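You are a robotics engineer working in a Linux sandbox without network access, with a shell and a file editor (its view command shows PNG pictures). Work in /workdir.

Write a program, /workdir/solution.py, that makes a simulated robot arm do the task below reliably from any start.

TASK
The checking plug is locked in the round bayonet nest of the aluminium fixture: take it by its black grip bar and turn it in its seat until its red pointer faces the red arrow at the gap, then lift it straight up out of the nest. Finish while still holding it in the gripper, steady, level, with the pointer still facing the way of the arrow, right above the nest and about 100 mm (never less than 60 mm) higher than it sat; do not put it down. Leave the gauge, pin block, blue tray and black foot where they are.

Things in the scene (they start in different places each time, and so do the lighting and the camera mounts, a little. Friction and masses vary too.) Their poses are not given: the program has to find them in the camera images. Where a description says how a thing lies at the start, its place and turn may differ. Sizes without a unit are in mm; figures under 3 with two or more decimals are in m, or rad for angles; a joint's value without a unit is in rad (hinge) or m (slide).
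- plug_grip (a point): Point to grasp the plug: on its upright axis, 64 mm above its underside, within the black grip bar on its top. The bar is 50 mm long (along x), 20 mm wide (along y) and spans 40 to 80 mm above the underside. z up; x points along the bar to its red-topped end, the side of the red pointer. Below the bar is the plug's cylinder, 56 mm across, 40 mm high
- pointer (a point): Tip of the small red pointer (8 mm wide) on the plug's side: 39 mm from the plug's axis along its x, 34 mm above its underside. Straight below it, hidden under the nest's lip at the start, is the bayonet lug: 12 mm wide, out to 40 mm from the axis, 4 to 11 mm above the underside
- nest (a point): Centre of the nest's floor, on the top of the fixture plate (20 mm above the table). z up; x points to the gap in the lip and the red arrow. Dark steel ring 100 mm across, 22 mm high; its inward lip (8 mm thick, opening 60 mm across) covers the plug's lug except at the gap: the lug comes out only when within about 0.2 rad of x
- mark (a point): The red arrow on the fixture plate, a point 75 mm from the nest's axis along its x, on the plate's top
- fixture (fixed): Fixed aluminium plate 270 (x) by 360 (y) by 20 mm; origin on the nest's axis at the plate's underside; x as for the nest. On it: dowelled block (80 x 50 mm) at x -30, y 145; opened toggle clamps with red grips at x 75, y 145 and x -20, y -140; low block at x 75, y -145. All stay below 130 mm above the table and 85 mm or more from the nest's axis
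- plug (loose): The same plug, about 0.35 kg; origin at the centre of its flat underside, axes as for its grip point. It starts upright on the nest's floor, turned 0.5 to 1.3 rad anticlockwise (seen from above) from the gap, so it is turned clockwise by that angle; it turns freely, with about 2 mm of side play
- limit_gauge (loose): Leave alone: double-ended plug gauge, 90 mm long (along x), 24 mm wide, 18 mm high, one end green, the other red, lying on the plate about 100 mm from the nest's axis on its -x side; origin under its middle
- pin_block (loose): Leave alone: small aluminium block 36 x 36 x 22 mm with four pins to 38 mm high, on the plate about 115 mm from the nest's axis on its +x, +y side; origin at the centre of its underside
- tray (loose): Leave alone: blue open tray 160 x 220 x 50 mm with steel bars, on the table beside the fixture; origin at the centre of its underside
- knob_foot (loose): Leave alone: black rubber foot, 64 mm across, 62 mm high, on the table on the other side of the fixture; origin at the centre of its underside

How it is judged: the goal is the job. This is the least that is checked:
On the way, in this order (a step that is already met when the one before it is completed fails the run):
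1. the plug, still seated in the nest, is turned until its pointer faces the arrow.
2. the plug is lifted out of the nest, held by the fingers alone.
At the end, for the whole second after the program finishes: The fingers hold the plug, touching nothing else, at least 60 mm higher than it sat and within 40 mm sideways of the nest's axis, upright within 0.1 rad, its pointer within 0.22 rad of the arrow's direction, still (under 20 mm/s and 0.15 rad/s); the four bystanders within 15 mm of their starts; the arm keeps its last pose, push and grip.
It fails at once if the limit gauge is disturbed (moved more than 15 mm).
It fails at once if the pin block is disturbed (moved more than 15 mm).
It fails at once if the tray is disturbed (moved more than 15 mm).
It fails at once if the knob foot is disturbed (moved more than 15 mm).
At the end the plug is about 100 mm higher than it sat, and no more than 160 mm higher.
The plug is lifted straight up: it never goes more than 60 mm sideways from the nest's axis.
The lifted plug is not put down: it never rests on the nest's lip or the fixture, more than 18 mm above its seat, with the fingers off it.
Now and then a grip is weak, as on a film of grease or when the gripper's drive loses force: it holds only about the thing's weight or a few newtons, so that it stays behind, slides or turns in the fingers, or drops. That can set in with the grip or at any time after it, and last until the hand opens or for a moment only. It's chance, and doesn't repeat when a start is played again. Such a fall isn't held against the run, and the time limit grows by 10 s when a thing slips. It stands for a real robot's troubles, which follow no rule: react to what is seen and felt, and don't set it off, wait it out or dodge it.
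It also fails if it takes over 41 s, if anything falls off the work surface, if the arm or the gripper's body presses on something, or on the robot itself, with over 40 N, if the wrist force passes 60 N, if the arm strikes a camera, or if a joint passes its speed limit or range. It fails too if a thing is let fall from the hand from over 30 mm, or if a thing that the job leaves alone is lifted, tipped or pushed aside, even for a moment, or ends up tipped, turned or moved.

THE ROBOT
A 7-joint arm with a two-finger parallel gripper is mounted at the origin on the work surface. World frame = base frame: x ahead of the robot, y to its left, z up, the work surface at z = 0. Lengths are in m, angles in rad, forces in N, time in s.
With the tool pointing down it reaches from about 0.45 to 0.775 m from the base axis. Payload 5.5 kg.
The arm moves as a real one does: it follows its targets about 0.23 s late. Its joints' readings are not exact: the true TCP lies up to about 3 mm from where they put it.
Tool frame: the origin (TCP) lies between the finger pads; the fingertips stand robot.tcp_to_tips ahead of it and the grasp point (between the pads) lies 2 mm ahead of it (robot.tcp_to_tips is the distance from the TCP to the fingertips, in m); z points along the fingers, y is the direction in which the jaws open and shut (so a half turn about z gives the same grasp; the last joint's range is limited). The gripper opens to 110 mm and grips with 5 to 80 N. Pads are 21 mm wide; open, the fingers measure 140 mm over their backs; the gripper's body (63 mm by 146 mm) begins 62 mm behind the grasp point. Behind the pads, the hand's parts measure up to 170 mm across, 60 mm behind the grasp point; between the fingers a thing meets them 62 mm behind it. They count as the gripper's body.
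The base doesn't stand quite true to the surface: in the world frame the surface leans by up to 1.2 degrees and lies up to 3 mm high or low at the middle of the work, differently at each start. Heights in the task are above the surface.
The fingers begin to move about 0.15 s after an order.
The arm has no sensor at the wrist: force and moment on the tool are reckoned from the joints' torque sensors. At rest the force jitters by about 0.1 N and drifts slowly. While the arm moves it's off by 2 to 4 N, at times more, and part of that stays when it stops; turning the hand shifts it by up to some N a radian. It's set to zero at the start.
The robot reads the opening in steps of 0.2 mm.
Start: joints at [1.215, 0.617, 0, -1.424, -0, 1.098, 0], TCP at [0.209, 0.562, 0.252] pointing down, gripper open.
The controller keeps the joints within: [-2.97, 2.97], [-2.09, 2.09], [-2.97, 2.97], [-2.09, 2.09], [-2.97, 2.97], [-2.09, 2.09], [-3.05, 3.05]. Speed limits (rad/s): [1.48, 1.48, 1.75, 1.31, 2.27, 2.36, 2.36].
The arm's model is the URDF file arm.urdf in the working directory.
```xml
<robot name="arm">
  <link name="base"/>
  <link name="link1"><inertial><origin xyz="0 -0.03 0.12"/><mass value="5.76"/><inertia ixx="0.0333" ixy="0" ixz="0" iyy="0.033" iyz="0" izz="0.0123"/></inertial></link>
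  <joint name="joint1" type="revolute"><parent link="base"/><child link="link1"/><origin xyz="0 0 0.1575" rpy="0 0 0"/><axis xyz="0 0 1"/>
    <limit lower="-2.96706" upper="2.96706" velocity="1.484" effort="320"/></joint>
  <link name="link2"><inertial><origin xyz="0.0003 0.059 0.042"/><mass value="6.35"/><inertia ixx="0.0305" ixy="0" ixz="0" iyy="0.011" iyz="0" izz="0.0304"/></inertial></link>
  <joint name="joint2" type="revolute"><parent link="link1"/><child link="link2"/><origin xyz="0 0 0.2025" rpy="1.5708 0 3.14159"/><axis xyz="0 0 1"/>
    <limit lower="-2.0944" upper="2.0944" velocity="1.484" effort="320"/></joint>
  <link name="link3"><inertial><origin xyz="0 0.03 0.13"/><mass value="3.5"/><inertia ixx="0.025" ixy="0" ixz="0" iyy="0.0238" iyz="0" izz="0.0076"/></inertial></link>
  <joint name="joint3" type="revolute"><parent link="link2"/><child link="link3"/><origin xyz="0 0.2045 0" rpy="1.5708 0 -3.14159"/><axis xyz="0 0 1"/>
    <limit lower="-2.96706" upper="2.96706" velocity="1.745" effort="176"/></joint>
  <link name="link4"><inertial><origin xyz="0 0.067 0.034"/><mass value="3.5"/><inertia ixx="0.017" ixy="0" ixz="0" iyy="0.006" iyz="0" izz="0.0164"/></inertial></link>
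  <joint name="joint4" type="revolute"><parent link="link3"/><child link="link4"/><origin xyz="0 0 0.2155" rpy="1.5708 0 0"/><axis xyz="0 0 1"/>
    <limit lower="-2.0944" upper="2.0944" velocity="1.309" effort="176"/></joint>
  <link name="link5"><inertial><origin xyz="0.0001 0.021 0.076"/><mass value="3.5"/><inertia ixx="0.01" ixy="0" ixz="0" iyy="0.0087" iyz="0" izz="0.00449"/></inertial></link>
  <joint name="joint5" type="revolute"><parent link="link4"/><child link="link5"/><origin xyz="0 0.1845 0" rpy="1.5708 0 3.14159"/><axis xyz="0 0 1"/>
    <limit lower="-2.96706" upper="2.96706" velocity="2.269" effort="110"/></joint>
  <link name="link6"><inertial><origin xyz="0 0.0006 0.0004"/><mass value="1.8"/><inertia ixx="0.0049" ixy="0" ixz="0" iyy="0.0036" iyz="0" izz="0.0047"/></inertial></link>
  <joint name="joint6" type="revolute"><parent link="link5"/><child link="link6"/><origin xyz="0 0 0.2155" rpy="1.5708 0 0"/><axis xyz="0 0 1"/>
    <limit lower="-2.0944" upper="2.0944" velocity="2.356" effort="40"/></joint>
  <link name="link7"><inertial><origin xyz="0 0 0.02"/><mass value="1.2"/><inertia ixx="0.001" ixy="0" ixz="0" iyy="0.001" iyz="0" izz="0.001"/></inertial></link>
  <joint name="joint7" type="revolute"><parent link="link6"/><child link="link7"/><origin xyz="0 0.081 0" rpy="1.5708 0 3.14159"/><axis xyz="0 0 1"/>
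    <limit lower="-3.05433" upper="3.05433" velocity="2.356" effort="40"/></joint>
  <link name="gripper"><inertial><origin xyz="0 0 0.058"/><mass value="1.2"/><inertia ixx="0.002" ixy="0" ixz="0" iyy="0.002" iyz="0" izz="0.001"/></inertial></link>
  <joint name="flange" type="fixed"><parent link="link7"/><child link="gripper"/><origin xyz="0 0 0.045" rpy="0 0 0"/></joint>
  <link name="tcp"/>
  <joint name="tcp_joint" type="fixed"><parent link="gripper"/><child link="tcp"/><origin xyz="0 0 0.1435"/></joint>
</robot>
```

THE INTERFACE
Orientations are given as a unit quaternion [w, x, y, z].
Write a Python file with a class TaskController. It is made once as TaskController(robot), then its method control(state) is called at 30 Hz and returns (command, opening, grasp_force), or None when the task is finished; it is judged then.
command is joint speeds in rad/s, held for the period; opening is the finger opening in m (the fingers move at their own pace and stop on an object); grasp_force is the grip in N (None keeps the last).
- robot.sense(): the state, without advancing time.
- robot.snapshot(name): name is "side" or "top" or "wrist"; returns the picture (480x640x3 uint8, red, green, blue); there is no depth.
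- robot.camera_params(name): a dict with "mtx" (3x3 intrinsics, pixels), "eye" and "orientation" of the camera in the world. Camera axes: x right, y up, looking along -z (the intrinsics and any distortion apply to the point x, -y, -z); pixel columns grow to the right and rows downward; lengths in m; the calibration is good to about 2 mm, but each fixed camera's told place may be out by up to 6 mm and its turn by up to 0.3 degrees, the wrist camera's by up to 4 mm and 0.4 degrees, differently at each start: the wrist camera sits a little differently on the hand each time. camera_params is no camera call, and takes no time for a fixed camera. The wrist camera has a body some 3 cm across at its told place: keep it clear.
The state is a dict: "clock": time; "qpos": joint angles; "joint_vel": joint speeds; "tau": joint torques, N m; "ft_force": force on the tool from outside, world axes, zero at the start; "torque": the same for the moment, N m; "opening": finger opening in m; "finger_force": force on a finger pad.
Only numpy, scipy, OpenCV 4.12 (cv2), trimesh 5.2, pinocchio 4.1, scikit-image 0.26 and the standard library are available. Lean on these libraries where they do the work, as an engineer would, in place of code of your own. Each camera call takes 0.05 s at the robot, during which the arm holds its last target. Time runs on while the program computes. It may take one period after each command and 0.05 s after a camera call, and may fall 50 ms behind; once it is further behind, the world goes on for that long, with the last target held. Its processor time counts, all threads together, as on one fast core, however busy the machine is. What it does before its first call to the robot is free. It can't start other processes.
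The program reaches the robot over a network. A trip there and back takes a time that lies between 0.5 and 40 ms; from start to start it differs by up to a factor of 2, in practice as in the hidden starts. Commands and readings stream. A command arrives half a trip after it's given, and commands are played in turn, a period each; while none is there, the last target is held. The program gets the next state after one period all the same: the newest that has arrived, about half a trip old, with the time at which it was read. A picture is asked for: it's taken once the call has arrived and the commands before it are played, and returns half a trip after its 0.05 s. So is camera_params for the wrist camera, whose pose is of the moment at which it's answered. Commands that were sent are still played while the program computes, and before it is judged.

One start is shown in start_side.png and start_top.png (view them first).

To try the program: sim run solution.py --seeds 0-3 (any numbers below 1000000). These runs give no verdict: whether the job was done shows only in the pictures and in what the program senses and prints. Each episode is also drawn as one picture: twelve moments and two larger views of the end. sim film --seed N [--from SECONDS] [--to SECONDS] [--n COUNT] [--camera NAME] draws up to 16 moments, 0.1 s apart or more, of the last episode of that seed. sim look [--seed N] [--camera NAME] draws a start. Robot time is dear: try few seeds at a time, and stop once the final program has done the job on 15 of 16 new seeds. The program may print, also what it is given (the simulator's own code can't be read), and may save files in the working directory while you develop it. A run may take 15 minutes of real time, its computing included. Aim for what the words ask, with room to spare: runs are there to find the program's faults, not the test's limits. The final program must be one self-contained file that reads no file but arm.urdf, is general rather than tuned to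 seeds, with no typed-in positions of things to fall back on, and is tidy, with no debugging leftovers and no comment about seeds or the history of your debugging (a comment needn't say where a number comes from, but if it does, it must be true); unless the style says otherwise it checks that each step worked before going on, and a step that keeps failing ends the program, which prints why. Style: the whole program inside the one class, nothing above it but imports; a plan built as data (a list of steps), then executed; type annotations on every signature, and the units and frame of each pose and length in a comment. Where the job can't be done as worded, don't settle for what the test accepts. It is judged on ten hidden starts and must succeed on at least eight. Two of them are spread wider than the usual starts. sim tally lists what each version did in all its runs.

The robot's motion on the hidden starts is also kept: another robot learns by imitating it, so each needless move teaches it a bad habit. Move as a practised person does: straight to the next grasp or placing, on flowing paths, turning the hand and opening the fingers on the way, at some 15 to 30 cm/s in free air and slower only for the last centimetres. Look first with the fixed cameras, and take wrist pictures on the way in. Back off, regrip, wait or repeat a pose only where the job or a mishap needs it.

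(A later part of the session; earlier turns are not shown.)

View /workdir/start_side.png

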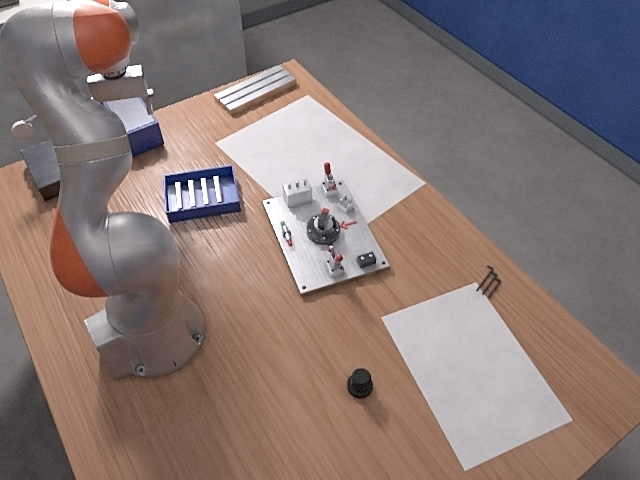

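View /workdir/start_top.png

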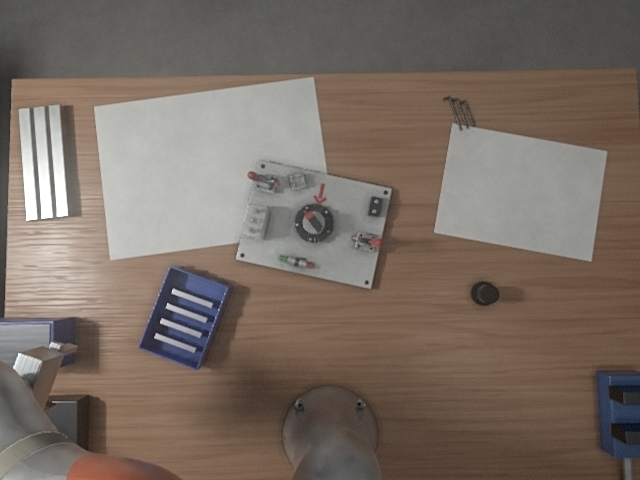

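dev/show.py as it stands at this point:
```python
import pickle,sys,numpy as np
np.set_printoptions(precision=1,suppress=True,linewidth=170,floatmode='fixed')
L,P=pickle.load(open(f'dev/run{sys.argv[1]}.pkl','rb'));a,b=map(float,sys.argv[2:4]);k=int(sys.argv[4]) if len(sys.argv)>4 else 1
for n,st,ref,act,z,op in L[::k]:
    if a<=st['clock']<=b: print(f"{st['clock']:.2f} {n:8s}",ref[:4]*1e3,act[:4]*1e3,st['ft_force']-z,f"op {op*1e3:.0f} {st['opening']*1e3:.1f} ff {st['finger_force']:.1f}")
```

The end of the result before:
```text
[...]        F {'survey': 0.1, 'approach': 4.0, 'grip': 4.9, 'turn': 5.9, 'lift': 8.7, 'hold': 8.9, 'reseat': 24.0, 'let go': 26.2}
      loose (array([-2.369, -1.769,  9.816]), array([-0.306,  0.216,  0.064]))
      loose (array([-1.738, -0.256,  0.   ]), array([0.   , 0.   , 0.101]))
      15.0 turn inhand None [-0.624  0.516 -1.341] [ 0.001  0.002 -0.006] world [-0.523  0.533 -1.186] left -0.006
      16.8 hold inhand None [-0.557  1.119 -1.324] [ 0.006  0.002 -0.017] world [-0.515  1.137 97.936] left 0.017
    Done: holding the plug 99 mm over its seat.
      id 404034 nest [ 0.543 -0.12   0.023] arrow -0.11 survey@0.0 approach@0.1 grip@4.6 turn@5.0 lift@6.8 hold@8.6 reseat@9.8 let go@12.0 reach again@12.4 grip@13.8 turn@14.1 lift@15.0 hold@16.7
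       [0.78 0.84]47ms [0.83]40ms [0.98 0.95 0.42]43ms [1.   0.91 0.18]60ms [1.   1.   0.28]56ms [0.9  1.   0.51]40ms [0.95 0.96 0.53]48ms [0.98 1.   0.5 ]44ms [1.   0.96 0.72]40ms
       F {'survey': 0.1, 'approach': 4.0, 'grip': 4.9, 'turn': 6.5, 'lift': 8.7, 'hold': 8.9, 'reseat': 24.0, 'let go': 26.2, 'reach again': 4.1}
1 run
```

```bash
cd /workdir; python3 - <<'E'
import pickle,cv2,numpy as np
R=[pickle.load(open(f'dev/run{i}.pkl','rb'))[1] for i in (438059,409119,392321,404034)]
cv2.imwrite('dev/w.png',np.vstack([np.hstack([r[-1][2] for r in R[:3]]),np.hstack([R[3][i][2] for i in (4,7,8)])])[...,::-1])
E
python3 dev/show.py 438059 7.1 7.9; python3 dev/show.py 404034 7.1 7.8;python3 dev/show.py 404034 11.3 12.5;  sim film --seed 15 --from 7.0 --to 7.8 --n 8 --camera wrist
```

View /workdir/dev/w.png

View /workdir/pics/part_2_15.png

```text
7.12 lift     [ 609.9  -45.1  162.7 -174.5] [ 609.8  -45.2  128.2 -174.5] [ 2.1 -0.2 -8.3] op 0 20.0 ff 30.0
7.15 lift     [ 609.9  -45.1  166.9 -174.5] [ 609.8  -45.2  131.8 -174.6] [ 2.2 -0.2 -8.1] op 0 20.0 ff 30.0
7.18 lift     [ 609.9  -45.1  170.7 -174.5] [ 609.8  -45.2  135.7 -174.6] [ 1.9 -0.4 -8.2] op 0 20.0 ff 30.0
7.22 lift     [ 609.9  -45.1  174.1 -174.5] [ 609.9  -45.2  139.7 -174.6] [ 1.1 -0.1 -8.3] op 0 20.0 ff 30.0
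7.25 lift     [ 609.9  -45.1  176.9 -174.5] [ 609.9  -45.2  143.9 -174.5] [ 0.9 -0.7 -7.2] op 0 20.0 ff 30.0
7.28 lift     [ 609.9  -45.1  179.1 -174.5] [ 609.9  -45.2  148.2 -174.6] [ 1.1 -0.0 -7.2] op 0 20.0 ff 30.0
7.32 lift     [ 609.9  -45.1  180.8 -174.5] [ 610.0  -45.2  152.5 -174.5] [ 0.8 -0.0 -7.4] op 0 20.0 ff 30.0
7.35 lift     [ 609.9  -45.1  182.0 -174.5] [ 610.0  -45.2  156.7 -174.5] [ 1.1 -0.1 -6.4] op 0 20.0 ff 30.0
7.38 lift     [ 609.9  -45.1  182.8 -174.5] [ 610.0  -45.2  160.7 -174.5] [ 1.4 -0.4 -6.0] op 0 20.0 ff 30.0
7.42 lift     [ 609.9  -45.1  183.2 -174.5] [ 610.0  -45.2  164.4 -174.6] [ 0.8 -0.0 -7.1] op 0 20.0 ff 30.0
7.45 lift     [ 609.9  -45.1  183.3 -174.5] [ 610.1  -45.2  167.9 -174.5] [ 1.1  0.2 -1.4] op 0 21.9 ff 0.0
7.48 lift     [ 609.9  -45.1  183.4 -174.5] [ 610.1  -45.2  171.0 -174.5] [ 1.8  0.7 -0.8] op 0 23.0 ff 0.0
7.52 lift     [ 609.9  -45.1  183.4 -174.5] [ 610.1  -45.2  173.6 -174.5] [ 1.4  0.2 -1.2] op 0 23.5 ff 0.0
7.55 lift     [ 609.9  -45.1  183.4 -174.5] [ 610.1  -45.2  175.8 -174.6] [ 1.7  0.1 -1.3] op 0 23.7 ff 0.0
7.58 lift     [ 609.9  -45.1  183.4 -174.5] [ 610.1  -45.2  177.6 -174.6] [ 1.4 -0.5 -1.4] op 0 23.8 ff 0.0
7.62 lift     [ 609.9  -45.1  183.4 -174.5] [ 610.1  -45.2  179.0 -174.6] [ 1.2 -0.6 -1.8] op 0 24.0 ff 0.0
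7.65 lift     [ 609.9  -45.1  183.4 -174.5] [ 610.1  -45.2  180.1 -174.5] [ 1.4 -0.1 -1.7] op 0 19.2 ff 0.0
7.68 let go   [ 609.9  -45.1  183.4 -174.5] [ 610.0  -45.2  180.9 -174.5] [ 1.1  0.3 -1.7] op 50 10.5 ff 0.0
7.72 let go   [ 609.9  -45.1  183.4 -174.5] [ 610.0  -45.2  181.5 -174.5] [ 1.4  0.2 -2.0] op 50 5.2 ff 0.0
7.75 let go   [ 609.9  -45.1  183.4 -174.5] [ 610.0  -45.2  182.0 -174.5] [ 1.6 -0.0 -2.0] op 50 2.6 ff 0.0
7.78 let go   [ 609.9  -45.1  183.4 -174.5] [ 610.0  -45.2  182.4 -174.5] [ 1.7  0.1 -2.1] op 50 1.3 ff 0.0
7.82 let go   [ 609.9  -45.1  183.4 -174.5] [ 610.0  -45.2  182.6 -174.5] [ 1.6  0.6 -2.1] op 50 0.6 ff 0.0
7.85 let go   [ 609.9  -45.1  183.4 -174.5] [ 610.0  -45.1  182.8 -174.5] [ 1.3  0.4 -2.3] op 50 0.5 ff 0.0
7.88 let go   [ 609.9  -45.1  183.4 -174.5] [ 609.9  -45.2  183.0 -174.6] [ 1.2  0.4 -2.3] op 50 5.3 ff 0.0
7.12 lift     [ 542.9 -120.0   97.5 -113.4] [ 542.8 -120.0   89.0 -112.8] [-1.7  3.3 -4.4] op 0 20.0 ff 30.0
7.15 lift     [ 542.9 -120.0   99.8 -113.4] [ 542.8 -120.0   89.3 -113.0] [-1.5  3.4 -4.5] op 0 20.0 ff 30.0
7.18 lift     [ 542.9 -120.0  102.3 -113.4] [ 542.8 -120.0   89.8 -113.1] [-1.6  3.4 -5.1] op 0 20.0 ff 30.0
7.22 lift     [ 542.9 -120.0  104.8 -113.4] [ 542.7 -120.0   90.5 -113.2] [-1.6  3.3 -5.5] op 0 20.0 ff 30.0
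7.25 lift     [ 542.9 -120.0  107.4 -113.4] [ 542.7 -120.0   91.4 -113.3] [-1.6  3.1 -6.0] op 0 20.0 ff 30.0
7.28 lift     [ 542.9 -120.0  110.0 -113.4] [ 542.7 -120.0   92.6 -113.3] [-2.0  3.1 -6.3] op 0 20.0 ff 30.0
7.32 lift     [ 542.9 -120.0  112.4 -113.4] [ 542.7 -120.0   94.0 -113.4] [-1.4  3.1 -6.9] op 0 20.0 ff 30.0
7.35 lift     [ 542.9 -120.0  114.7 -113.4] [ 542.7 -120.0   95.6 -113.4] [-1.8  3.3 -6.9] op 0 20.0 ff 30.0
7.38 lift     [ 542.9 -120.0  116.9 -113.4] [ 542.8 -120.0   97.4 -113.4] [-2.1  3.5 -7.5] op 0 20.0 ff 30.0
7.42 lift     [ 542.9 -120.0  119.1 -113.4] [ 542.8 -120.0   99.4 -113.4] [-2.2  4.6 -7.0] op 0 20.0 ff 30.0
7.45 lift     [ 542.9 -120.0  121.4 -113.4] [ 542.8 -120.0  101.5 -113.4] [-2.3  4.8 -2.6] op 0 20.9 ff 0.0
7.48 lift     [ 542.9 -120.0  123.8 -113.4] [ 542.9 -120.0  103.8 -113.4] [-2.4  5.1 -2.4] op 0 22.5 ff 0.0
7.52 lift     [ 542.9 -120.0  126.5 -113.4] [ 542.9 -120.1  106.1 -113.4] [-3.2  3.9 -2.2] op 0 23.3 ff 0.0
7.55 lift     [ 542.9 -120.0  129.4 -113.4] [ 542.9 -120.1  108.4 -113.4] [-2.4  3.4 -2.4] op 0 23.7 ff 0.0
7.58 lift     [ 542.9 -120.0  132.6 -113.4] [ 542.9 -120.0  110.6 -113.4] [-2.5  3.3 -1.8] op 0 23.8 ff 0.0
7.62 lift     [ 542.9 -120.0  136.2 -113.4] [ 542.9 -120.0  112.9 -113.4] [-1.7  2.9 -2.0] op 0 24.0 ff 0.0
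7.65 lift     [ 542.9 -120.0  140.1 -113.4] [ 542.9 -120.0  115.2 -113.4] [-2.3  3.9 -2.8] op 0 22.4 ff 0.0
7.68 lift     [ 542.9 -120.0  144.4 -113.4] [ 542.9 -120.0  117.5 -113.4] [-2.9  3.7 -6.4] op 0 18.5 ff 69.9
7.72 lift     [ 542.9 -120.0  148.9 -113.4] [ 542.9 -120.0  119.9 -113.4] [-1.9  4.0 -6.3] op 0 18.2 ff 69.8
7.75 lift     [ 542.9 -120.0  153.7 -113.4] [ 542.8 -120.0  122.5 -113.4] [-2.3  3.9 -6.3] op 0 18.2 ff 69.8
7.78 lift     [ 542.9 -120.0  158.5 -113.4] [ 542.8 -120.0  125.3 -113.5] [-1.6  3.8 -6.5] op 0 18.0 ff 69.8
11.36 reseat   [ 541.7 -120.5  143.5  -27.4] [ 541.6 -120.5  143.7  -27.7] [-1.1  4.4 -4.0] op 0 18.0 ff 69.8
11.39 reseat   [ 541.7 -120.5  143.4  -27.4] [ 541.6 -120.4  143.7  -27.6] [-1.0  4.3 -4.0] op 0 19.3 ff 9.9
11.43 reseat   [ 541.7 -120.5  143.3  -27.4] [ 541.6 -120.5  143.6  -27.6] [-1.4  4.3 -4.0] op 0 19.3 ff 10.0
11.46 reseat   [ 541.7 -120.5  143.0  -27.4] [ 541.6 -120.5  143.6  -27.5] [-1.3  4.5 -4.0] op 0 19.3 ff 10.0
11.49 reseat   [ 541.7 -120.5  142.6  -27.4] [ 541.6 -120.5  143.5  -27.5] [-1.1  4.5 -3.8] op 0 19.3 ff 10.0
11.53 reseat   [ 541.7 -120.5  142.1  -27.4] [ 541.6 -120.5  143.5  -27.5] [-1.1  4.4 -3.8] op 0 19.3 ff 10.0
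11.56 reseat   [ 541.7 -120.5  141.4  -27.4] [ 541.6 -120.5  143.5  -27.5] [-1.3  4.4 -3.7] op 0 19.3 ff 10.0
11.59 reseat   [ 541.7 -120.5  140.6  -27.4] [ 541.6 -120.5  143.4  -27.5] [-1.3  4.5 -3.8] op 0 19.3 ff 10.0
11.62 reseat   [ 541.7 -120.5  139.7  -27.4] [ 541.6 -120.5  143.3  -27.5] [-1.1  4.6 -3.7] op 0 19.3 ff 10.0
11.66 reseat   [ 541.7 -120.5  138.6  -27.4] [ 541.6 -120.5  143.2  -27.4] [-1.3  4.4 -3.7] op 0 19.3 ff 10.0
11.69 reseat   [ 541.7 -120.5  137.4  -27.4] [ 541.6 -120.5  142.9  -27.5] [-1.5  4.3 -3.9] op 0 19.3 ff 10.0
11.72 reseat   [ 541.7 -120.5  136.2  -27.4] [ 541.6 -120.5  142.6  -27.5] [-1.4  4.4 -3.7] op 0 19.3 ff 10.0
11.76 reseat   [ 541.7 -120.5  134.9  -27.4] [ 541.6 -120.5  142.2  -27.5] [-1.2  4.2 -3.5] op 0 19.3 ff 10.0
11.79 reseat   [ 541.7 -120.5  133.6  -27.3] [ 541.6 -120.5  141.7  -27.4] [-1.0  4.1 -3.8] op 0 19.3 ff 10.0
11.82 reseat   [ 541.7 -120.5  132.2  -27.3] [ 541.6 -120.5  141.1  -27.4] [-1.2  3.8 -3.5] op 0 19.3 ff 10.0
11.86 reseat   [ 541.7 -120.5  130.9  -27.3] [ 541.6 -120.5  140.4  -27.4] [-1.3  3.3 -3.5] op 0 19.3 ff 10.0
11.89 reseat   [ 541.7 -120.5  129.6  -27.3] [ 541.6 -120.5  139.5  -27.4] [-1.3  4.2 -3.4] op 0 19.3 ff 10.0
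11.93 reseat   [ 541.7 -120.5  128.2  -27.3] [ 541.6 -120.5  138.6  -27.4] [-1.3  4.6 -3.7] op 0 19.3 ff 10.0
11.96 reseat   [ 541.7 -120.5  126.9  -27.3] [ 541.7 -120.5  137.5  -27.4] [-0.3  5.4  3.6] op 0 19.3 ff 10.0
11.99 reseat   [ 541.7 -120.4  125.9  -27.3] [ 542.0 -120.4  136.7  -27.3] [-0.8 12.4 20.6] op 0 19.5 ff 10.1
12.03 let go   [ 541.8 -120.3  127.8  -27.2] [ 542.2 -120.2  135.8  -27.1] [-1.8 12.9 22.0] op 50 19.6 ff 10.1
12.06 let go   [ 542.1 -120.2  133.9  -27.1] [ 542.3 -120.0  134.8  -26.9] [-2.4 12.5 22.4] op 50 19.8 ff 10.1
12.09 let go   [ 542.2 -120.2  135.8  -27.1] [ 542.4 -120.0  133.6  -26.8] [-2.3 12.3 23.0] op 50 19.8 ff 10.1
12.12 let go   [ 542.2 -120.2  135.8  -27.1] [ 542.4 -120.0  132.4  -26.8] [-2.0 12.1 21.8] op 50 20.0 ff 10.2
12.16 let go   [ 542.2 -120.2  135.8  -27.1] [ 542.4 -120.0  131.3  -26.8] [-1.7 12.0 20.9] op 50 20.0 ff 10.2
12.19 let go   [ 542.2 -120.2  135.8  -27.1] [ 542.4 -120.0  130.7  -26.8] [-1.3 12.2 19.9] op 50 20.0 ff 10.2
12.22 let go   [ 542.2 -120.2  135.8  -27.1] [ 542.3 -120.0  130.8  -26.8] [-2.5  4.9 -1.0] op 50 21.6 ff 0.0
12.26 let go   [ 542.2 -120.2  135.8  -27.1] [ 542.0 -120.2  131.2  -27.0] [-2.1  5.3 -1.0] op 50 29.1 ff 0.5
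12.29 let go   [ 542.2 -120.2  135.8  -27.1] [ 542.0 -120.2  132.0  -27.1] [-1.9  5.6 -0.7] op 50 38.8 ff 0.3
12.32 let go   [ 542.2 -120.2  135.8  -27.1] [ 542.1 -120.2  132.8  -27.1] [-2.4  5.5 -1.4] op 50 44.4 ff 0.3
12.36 reach again [ 542.2 -120.2  135.8  -27.1] [ 542.1 -120.2  133.5  -27.1] [0.0 0.0 0.0] op 50 47.3 ff 0.0
12.47 reach again [ 542.2 -120.2  135.8  -27.1] [ 542.2 -120.2  135.0  -27.1] [ 0.6 -0.2 -0.1] op 50 49.7 ff 0.0
picture: /workdir/pics/part_2_15.png
```

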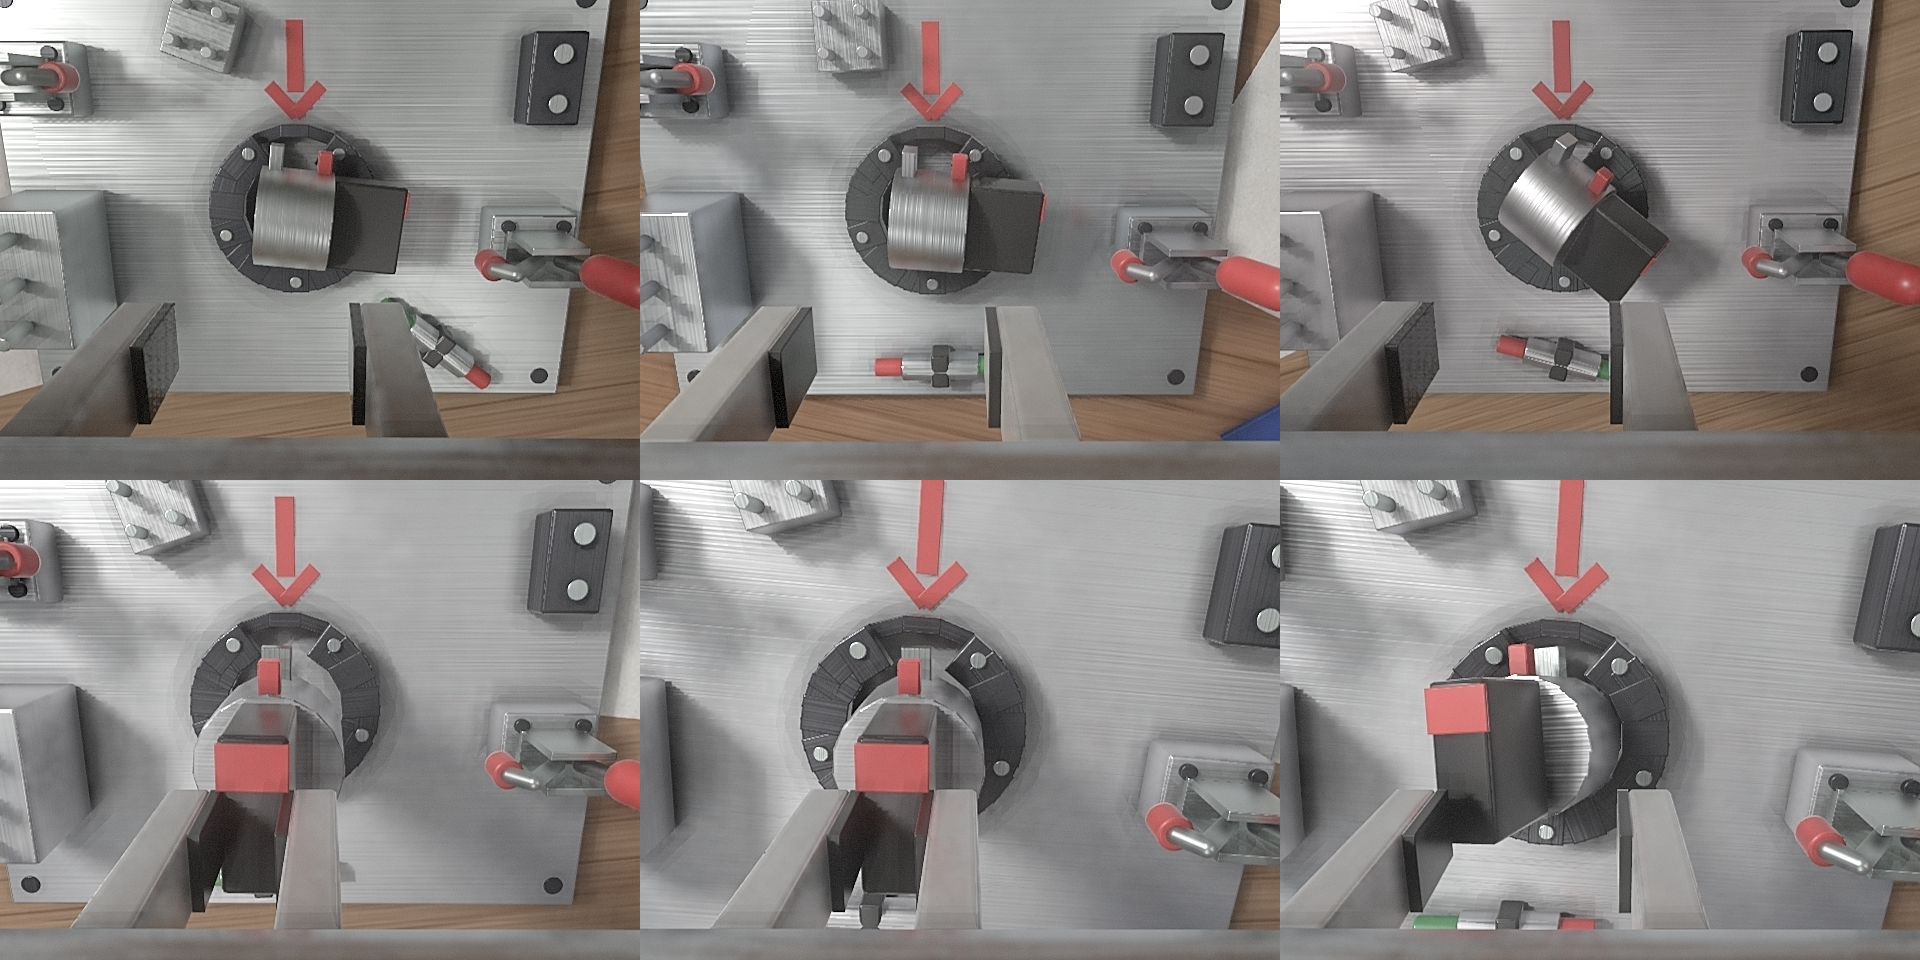

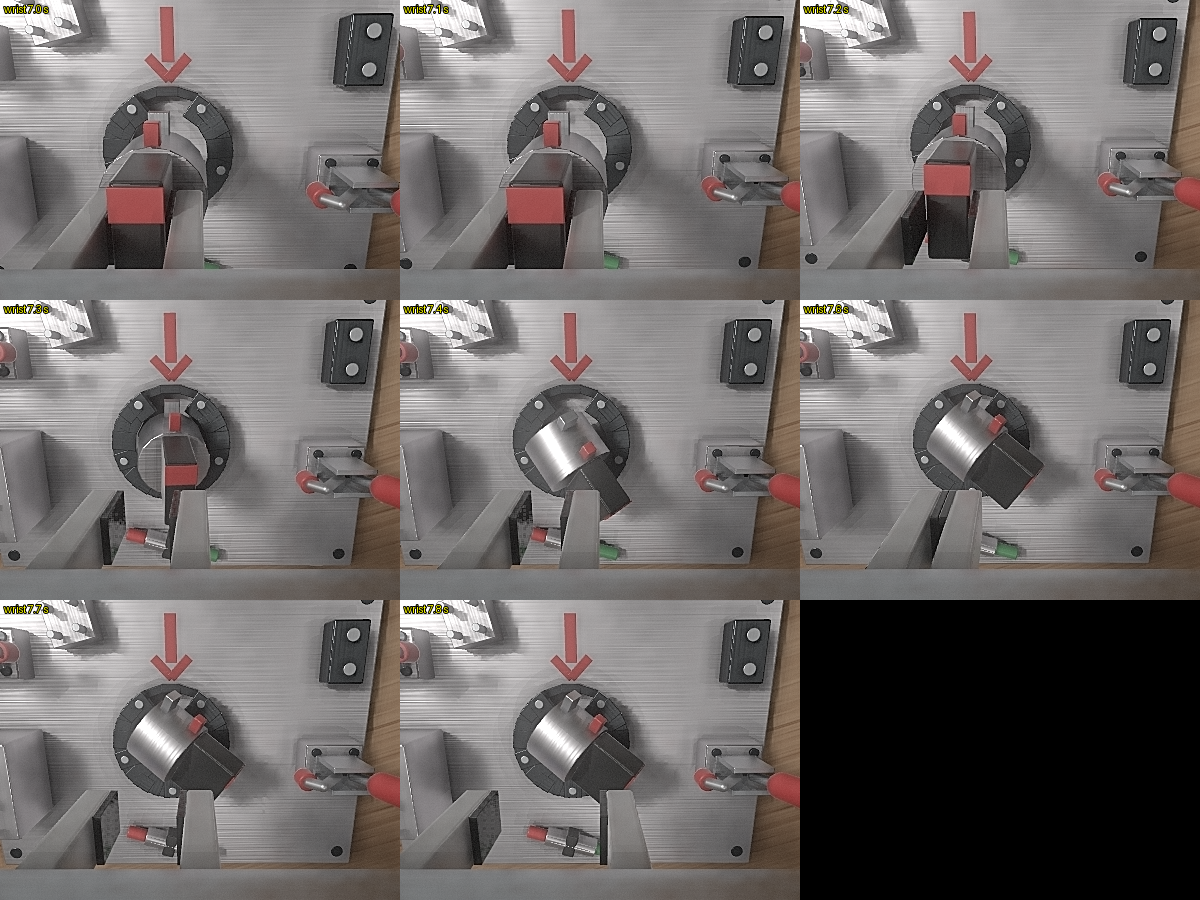

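```bash
cd /workdir; cat > dev/play.py <<'E'
    def _lift(s):
        s.compliant=False
        for h in (.004,.014):
            s._move(s.goal+[0,0,h,0,0,0],.6);yield from s._wait(1.)
            c=s.goal.copy();res=[]
            for a in (np.pi/2,-np.pi/2,np.pi,np.pi/4,-np.pi/4):
                d=np.array([np.cos(s.arrow+a),np.sin(s.arrow+a),0]);f0=s.state['ft_force'].copy()
                s._move(c+np.r_[d*.004,0,0,0],1.3)
                for _ in s._wait(1.6):
                    yield
                    if -(s.state['ft_force']-f0)@d>7:break
                res.append((s._world_tool().translation-c[:3])@d*1e3);s._halt();s._move(c,.2);yield from s._wait(.6)
            print('  play +y -y -x +45 -45',np.array(res))
        return None
    def _hold(s):
        yield
E
cat solution.py dev/wrap.py dev/play.py > f1.py; sim run f1.py --seeds 13-15 | grep -E "seed|play|inhand"
```

```text
seed 13: ran (26.24 s)
      6.0 turn inhand None [-0.602  0.405 -0.432] [-0.    -0.008  0.001] world [-0.364  0.464 -0.242] left -0.015
      play +y -y -x +45 -45 [2.653 2.052 2.834 2.284 1.951]
      play +y -y -x +45 -45 [2.823 2.176 2.86  2.484 1.989]
seed 14: ran (26.87 s)
      6.7 turn inhand None [-1.058  0.73  -0.762] [ 0.004  0.001 -0.002] world [-1.064  0.428 -0.669] left -0.014
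      play +y -y -x +45 -45 [2.535 2.04  1.817 2.874 2.616]
      play +y -y -x +45 -45 [2.613 2.201 2.05  2.846 2.562]
seed 15: ran (25.97 s)
      5.7 turn inhand None [-0.337  0.4   -0.056] [ 0.002  0.004 -0.001] world [0.003 0.493 0.096] left -0.013
      play +y -y -x +45 -45 [3.279 1.45  2.515 2.778 1.437]
      play +y -y -x +45 -45 [3.326 1.588 2.726 2.867 1.54 ]
seed 13 drawn, picture: /workdir/pics/film_38_13.png
seed 14 drawn, picture: /workdir/pics/film_38_14.png
seed 15 drawn, picture: /workdir/pics/film_38_15.png
```

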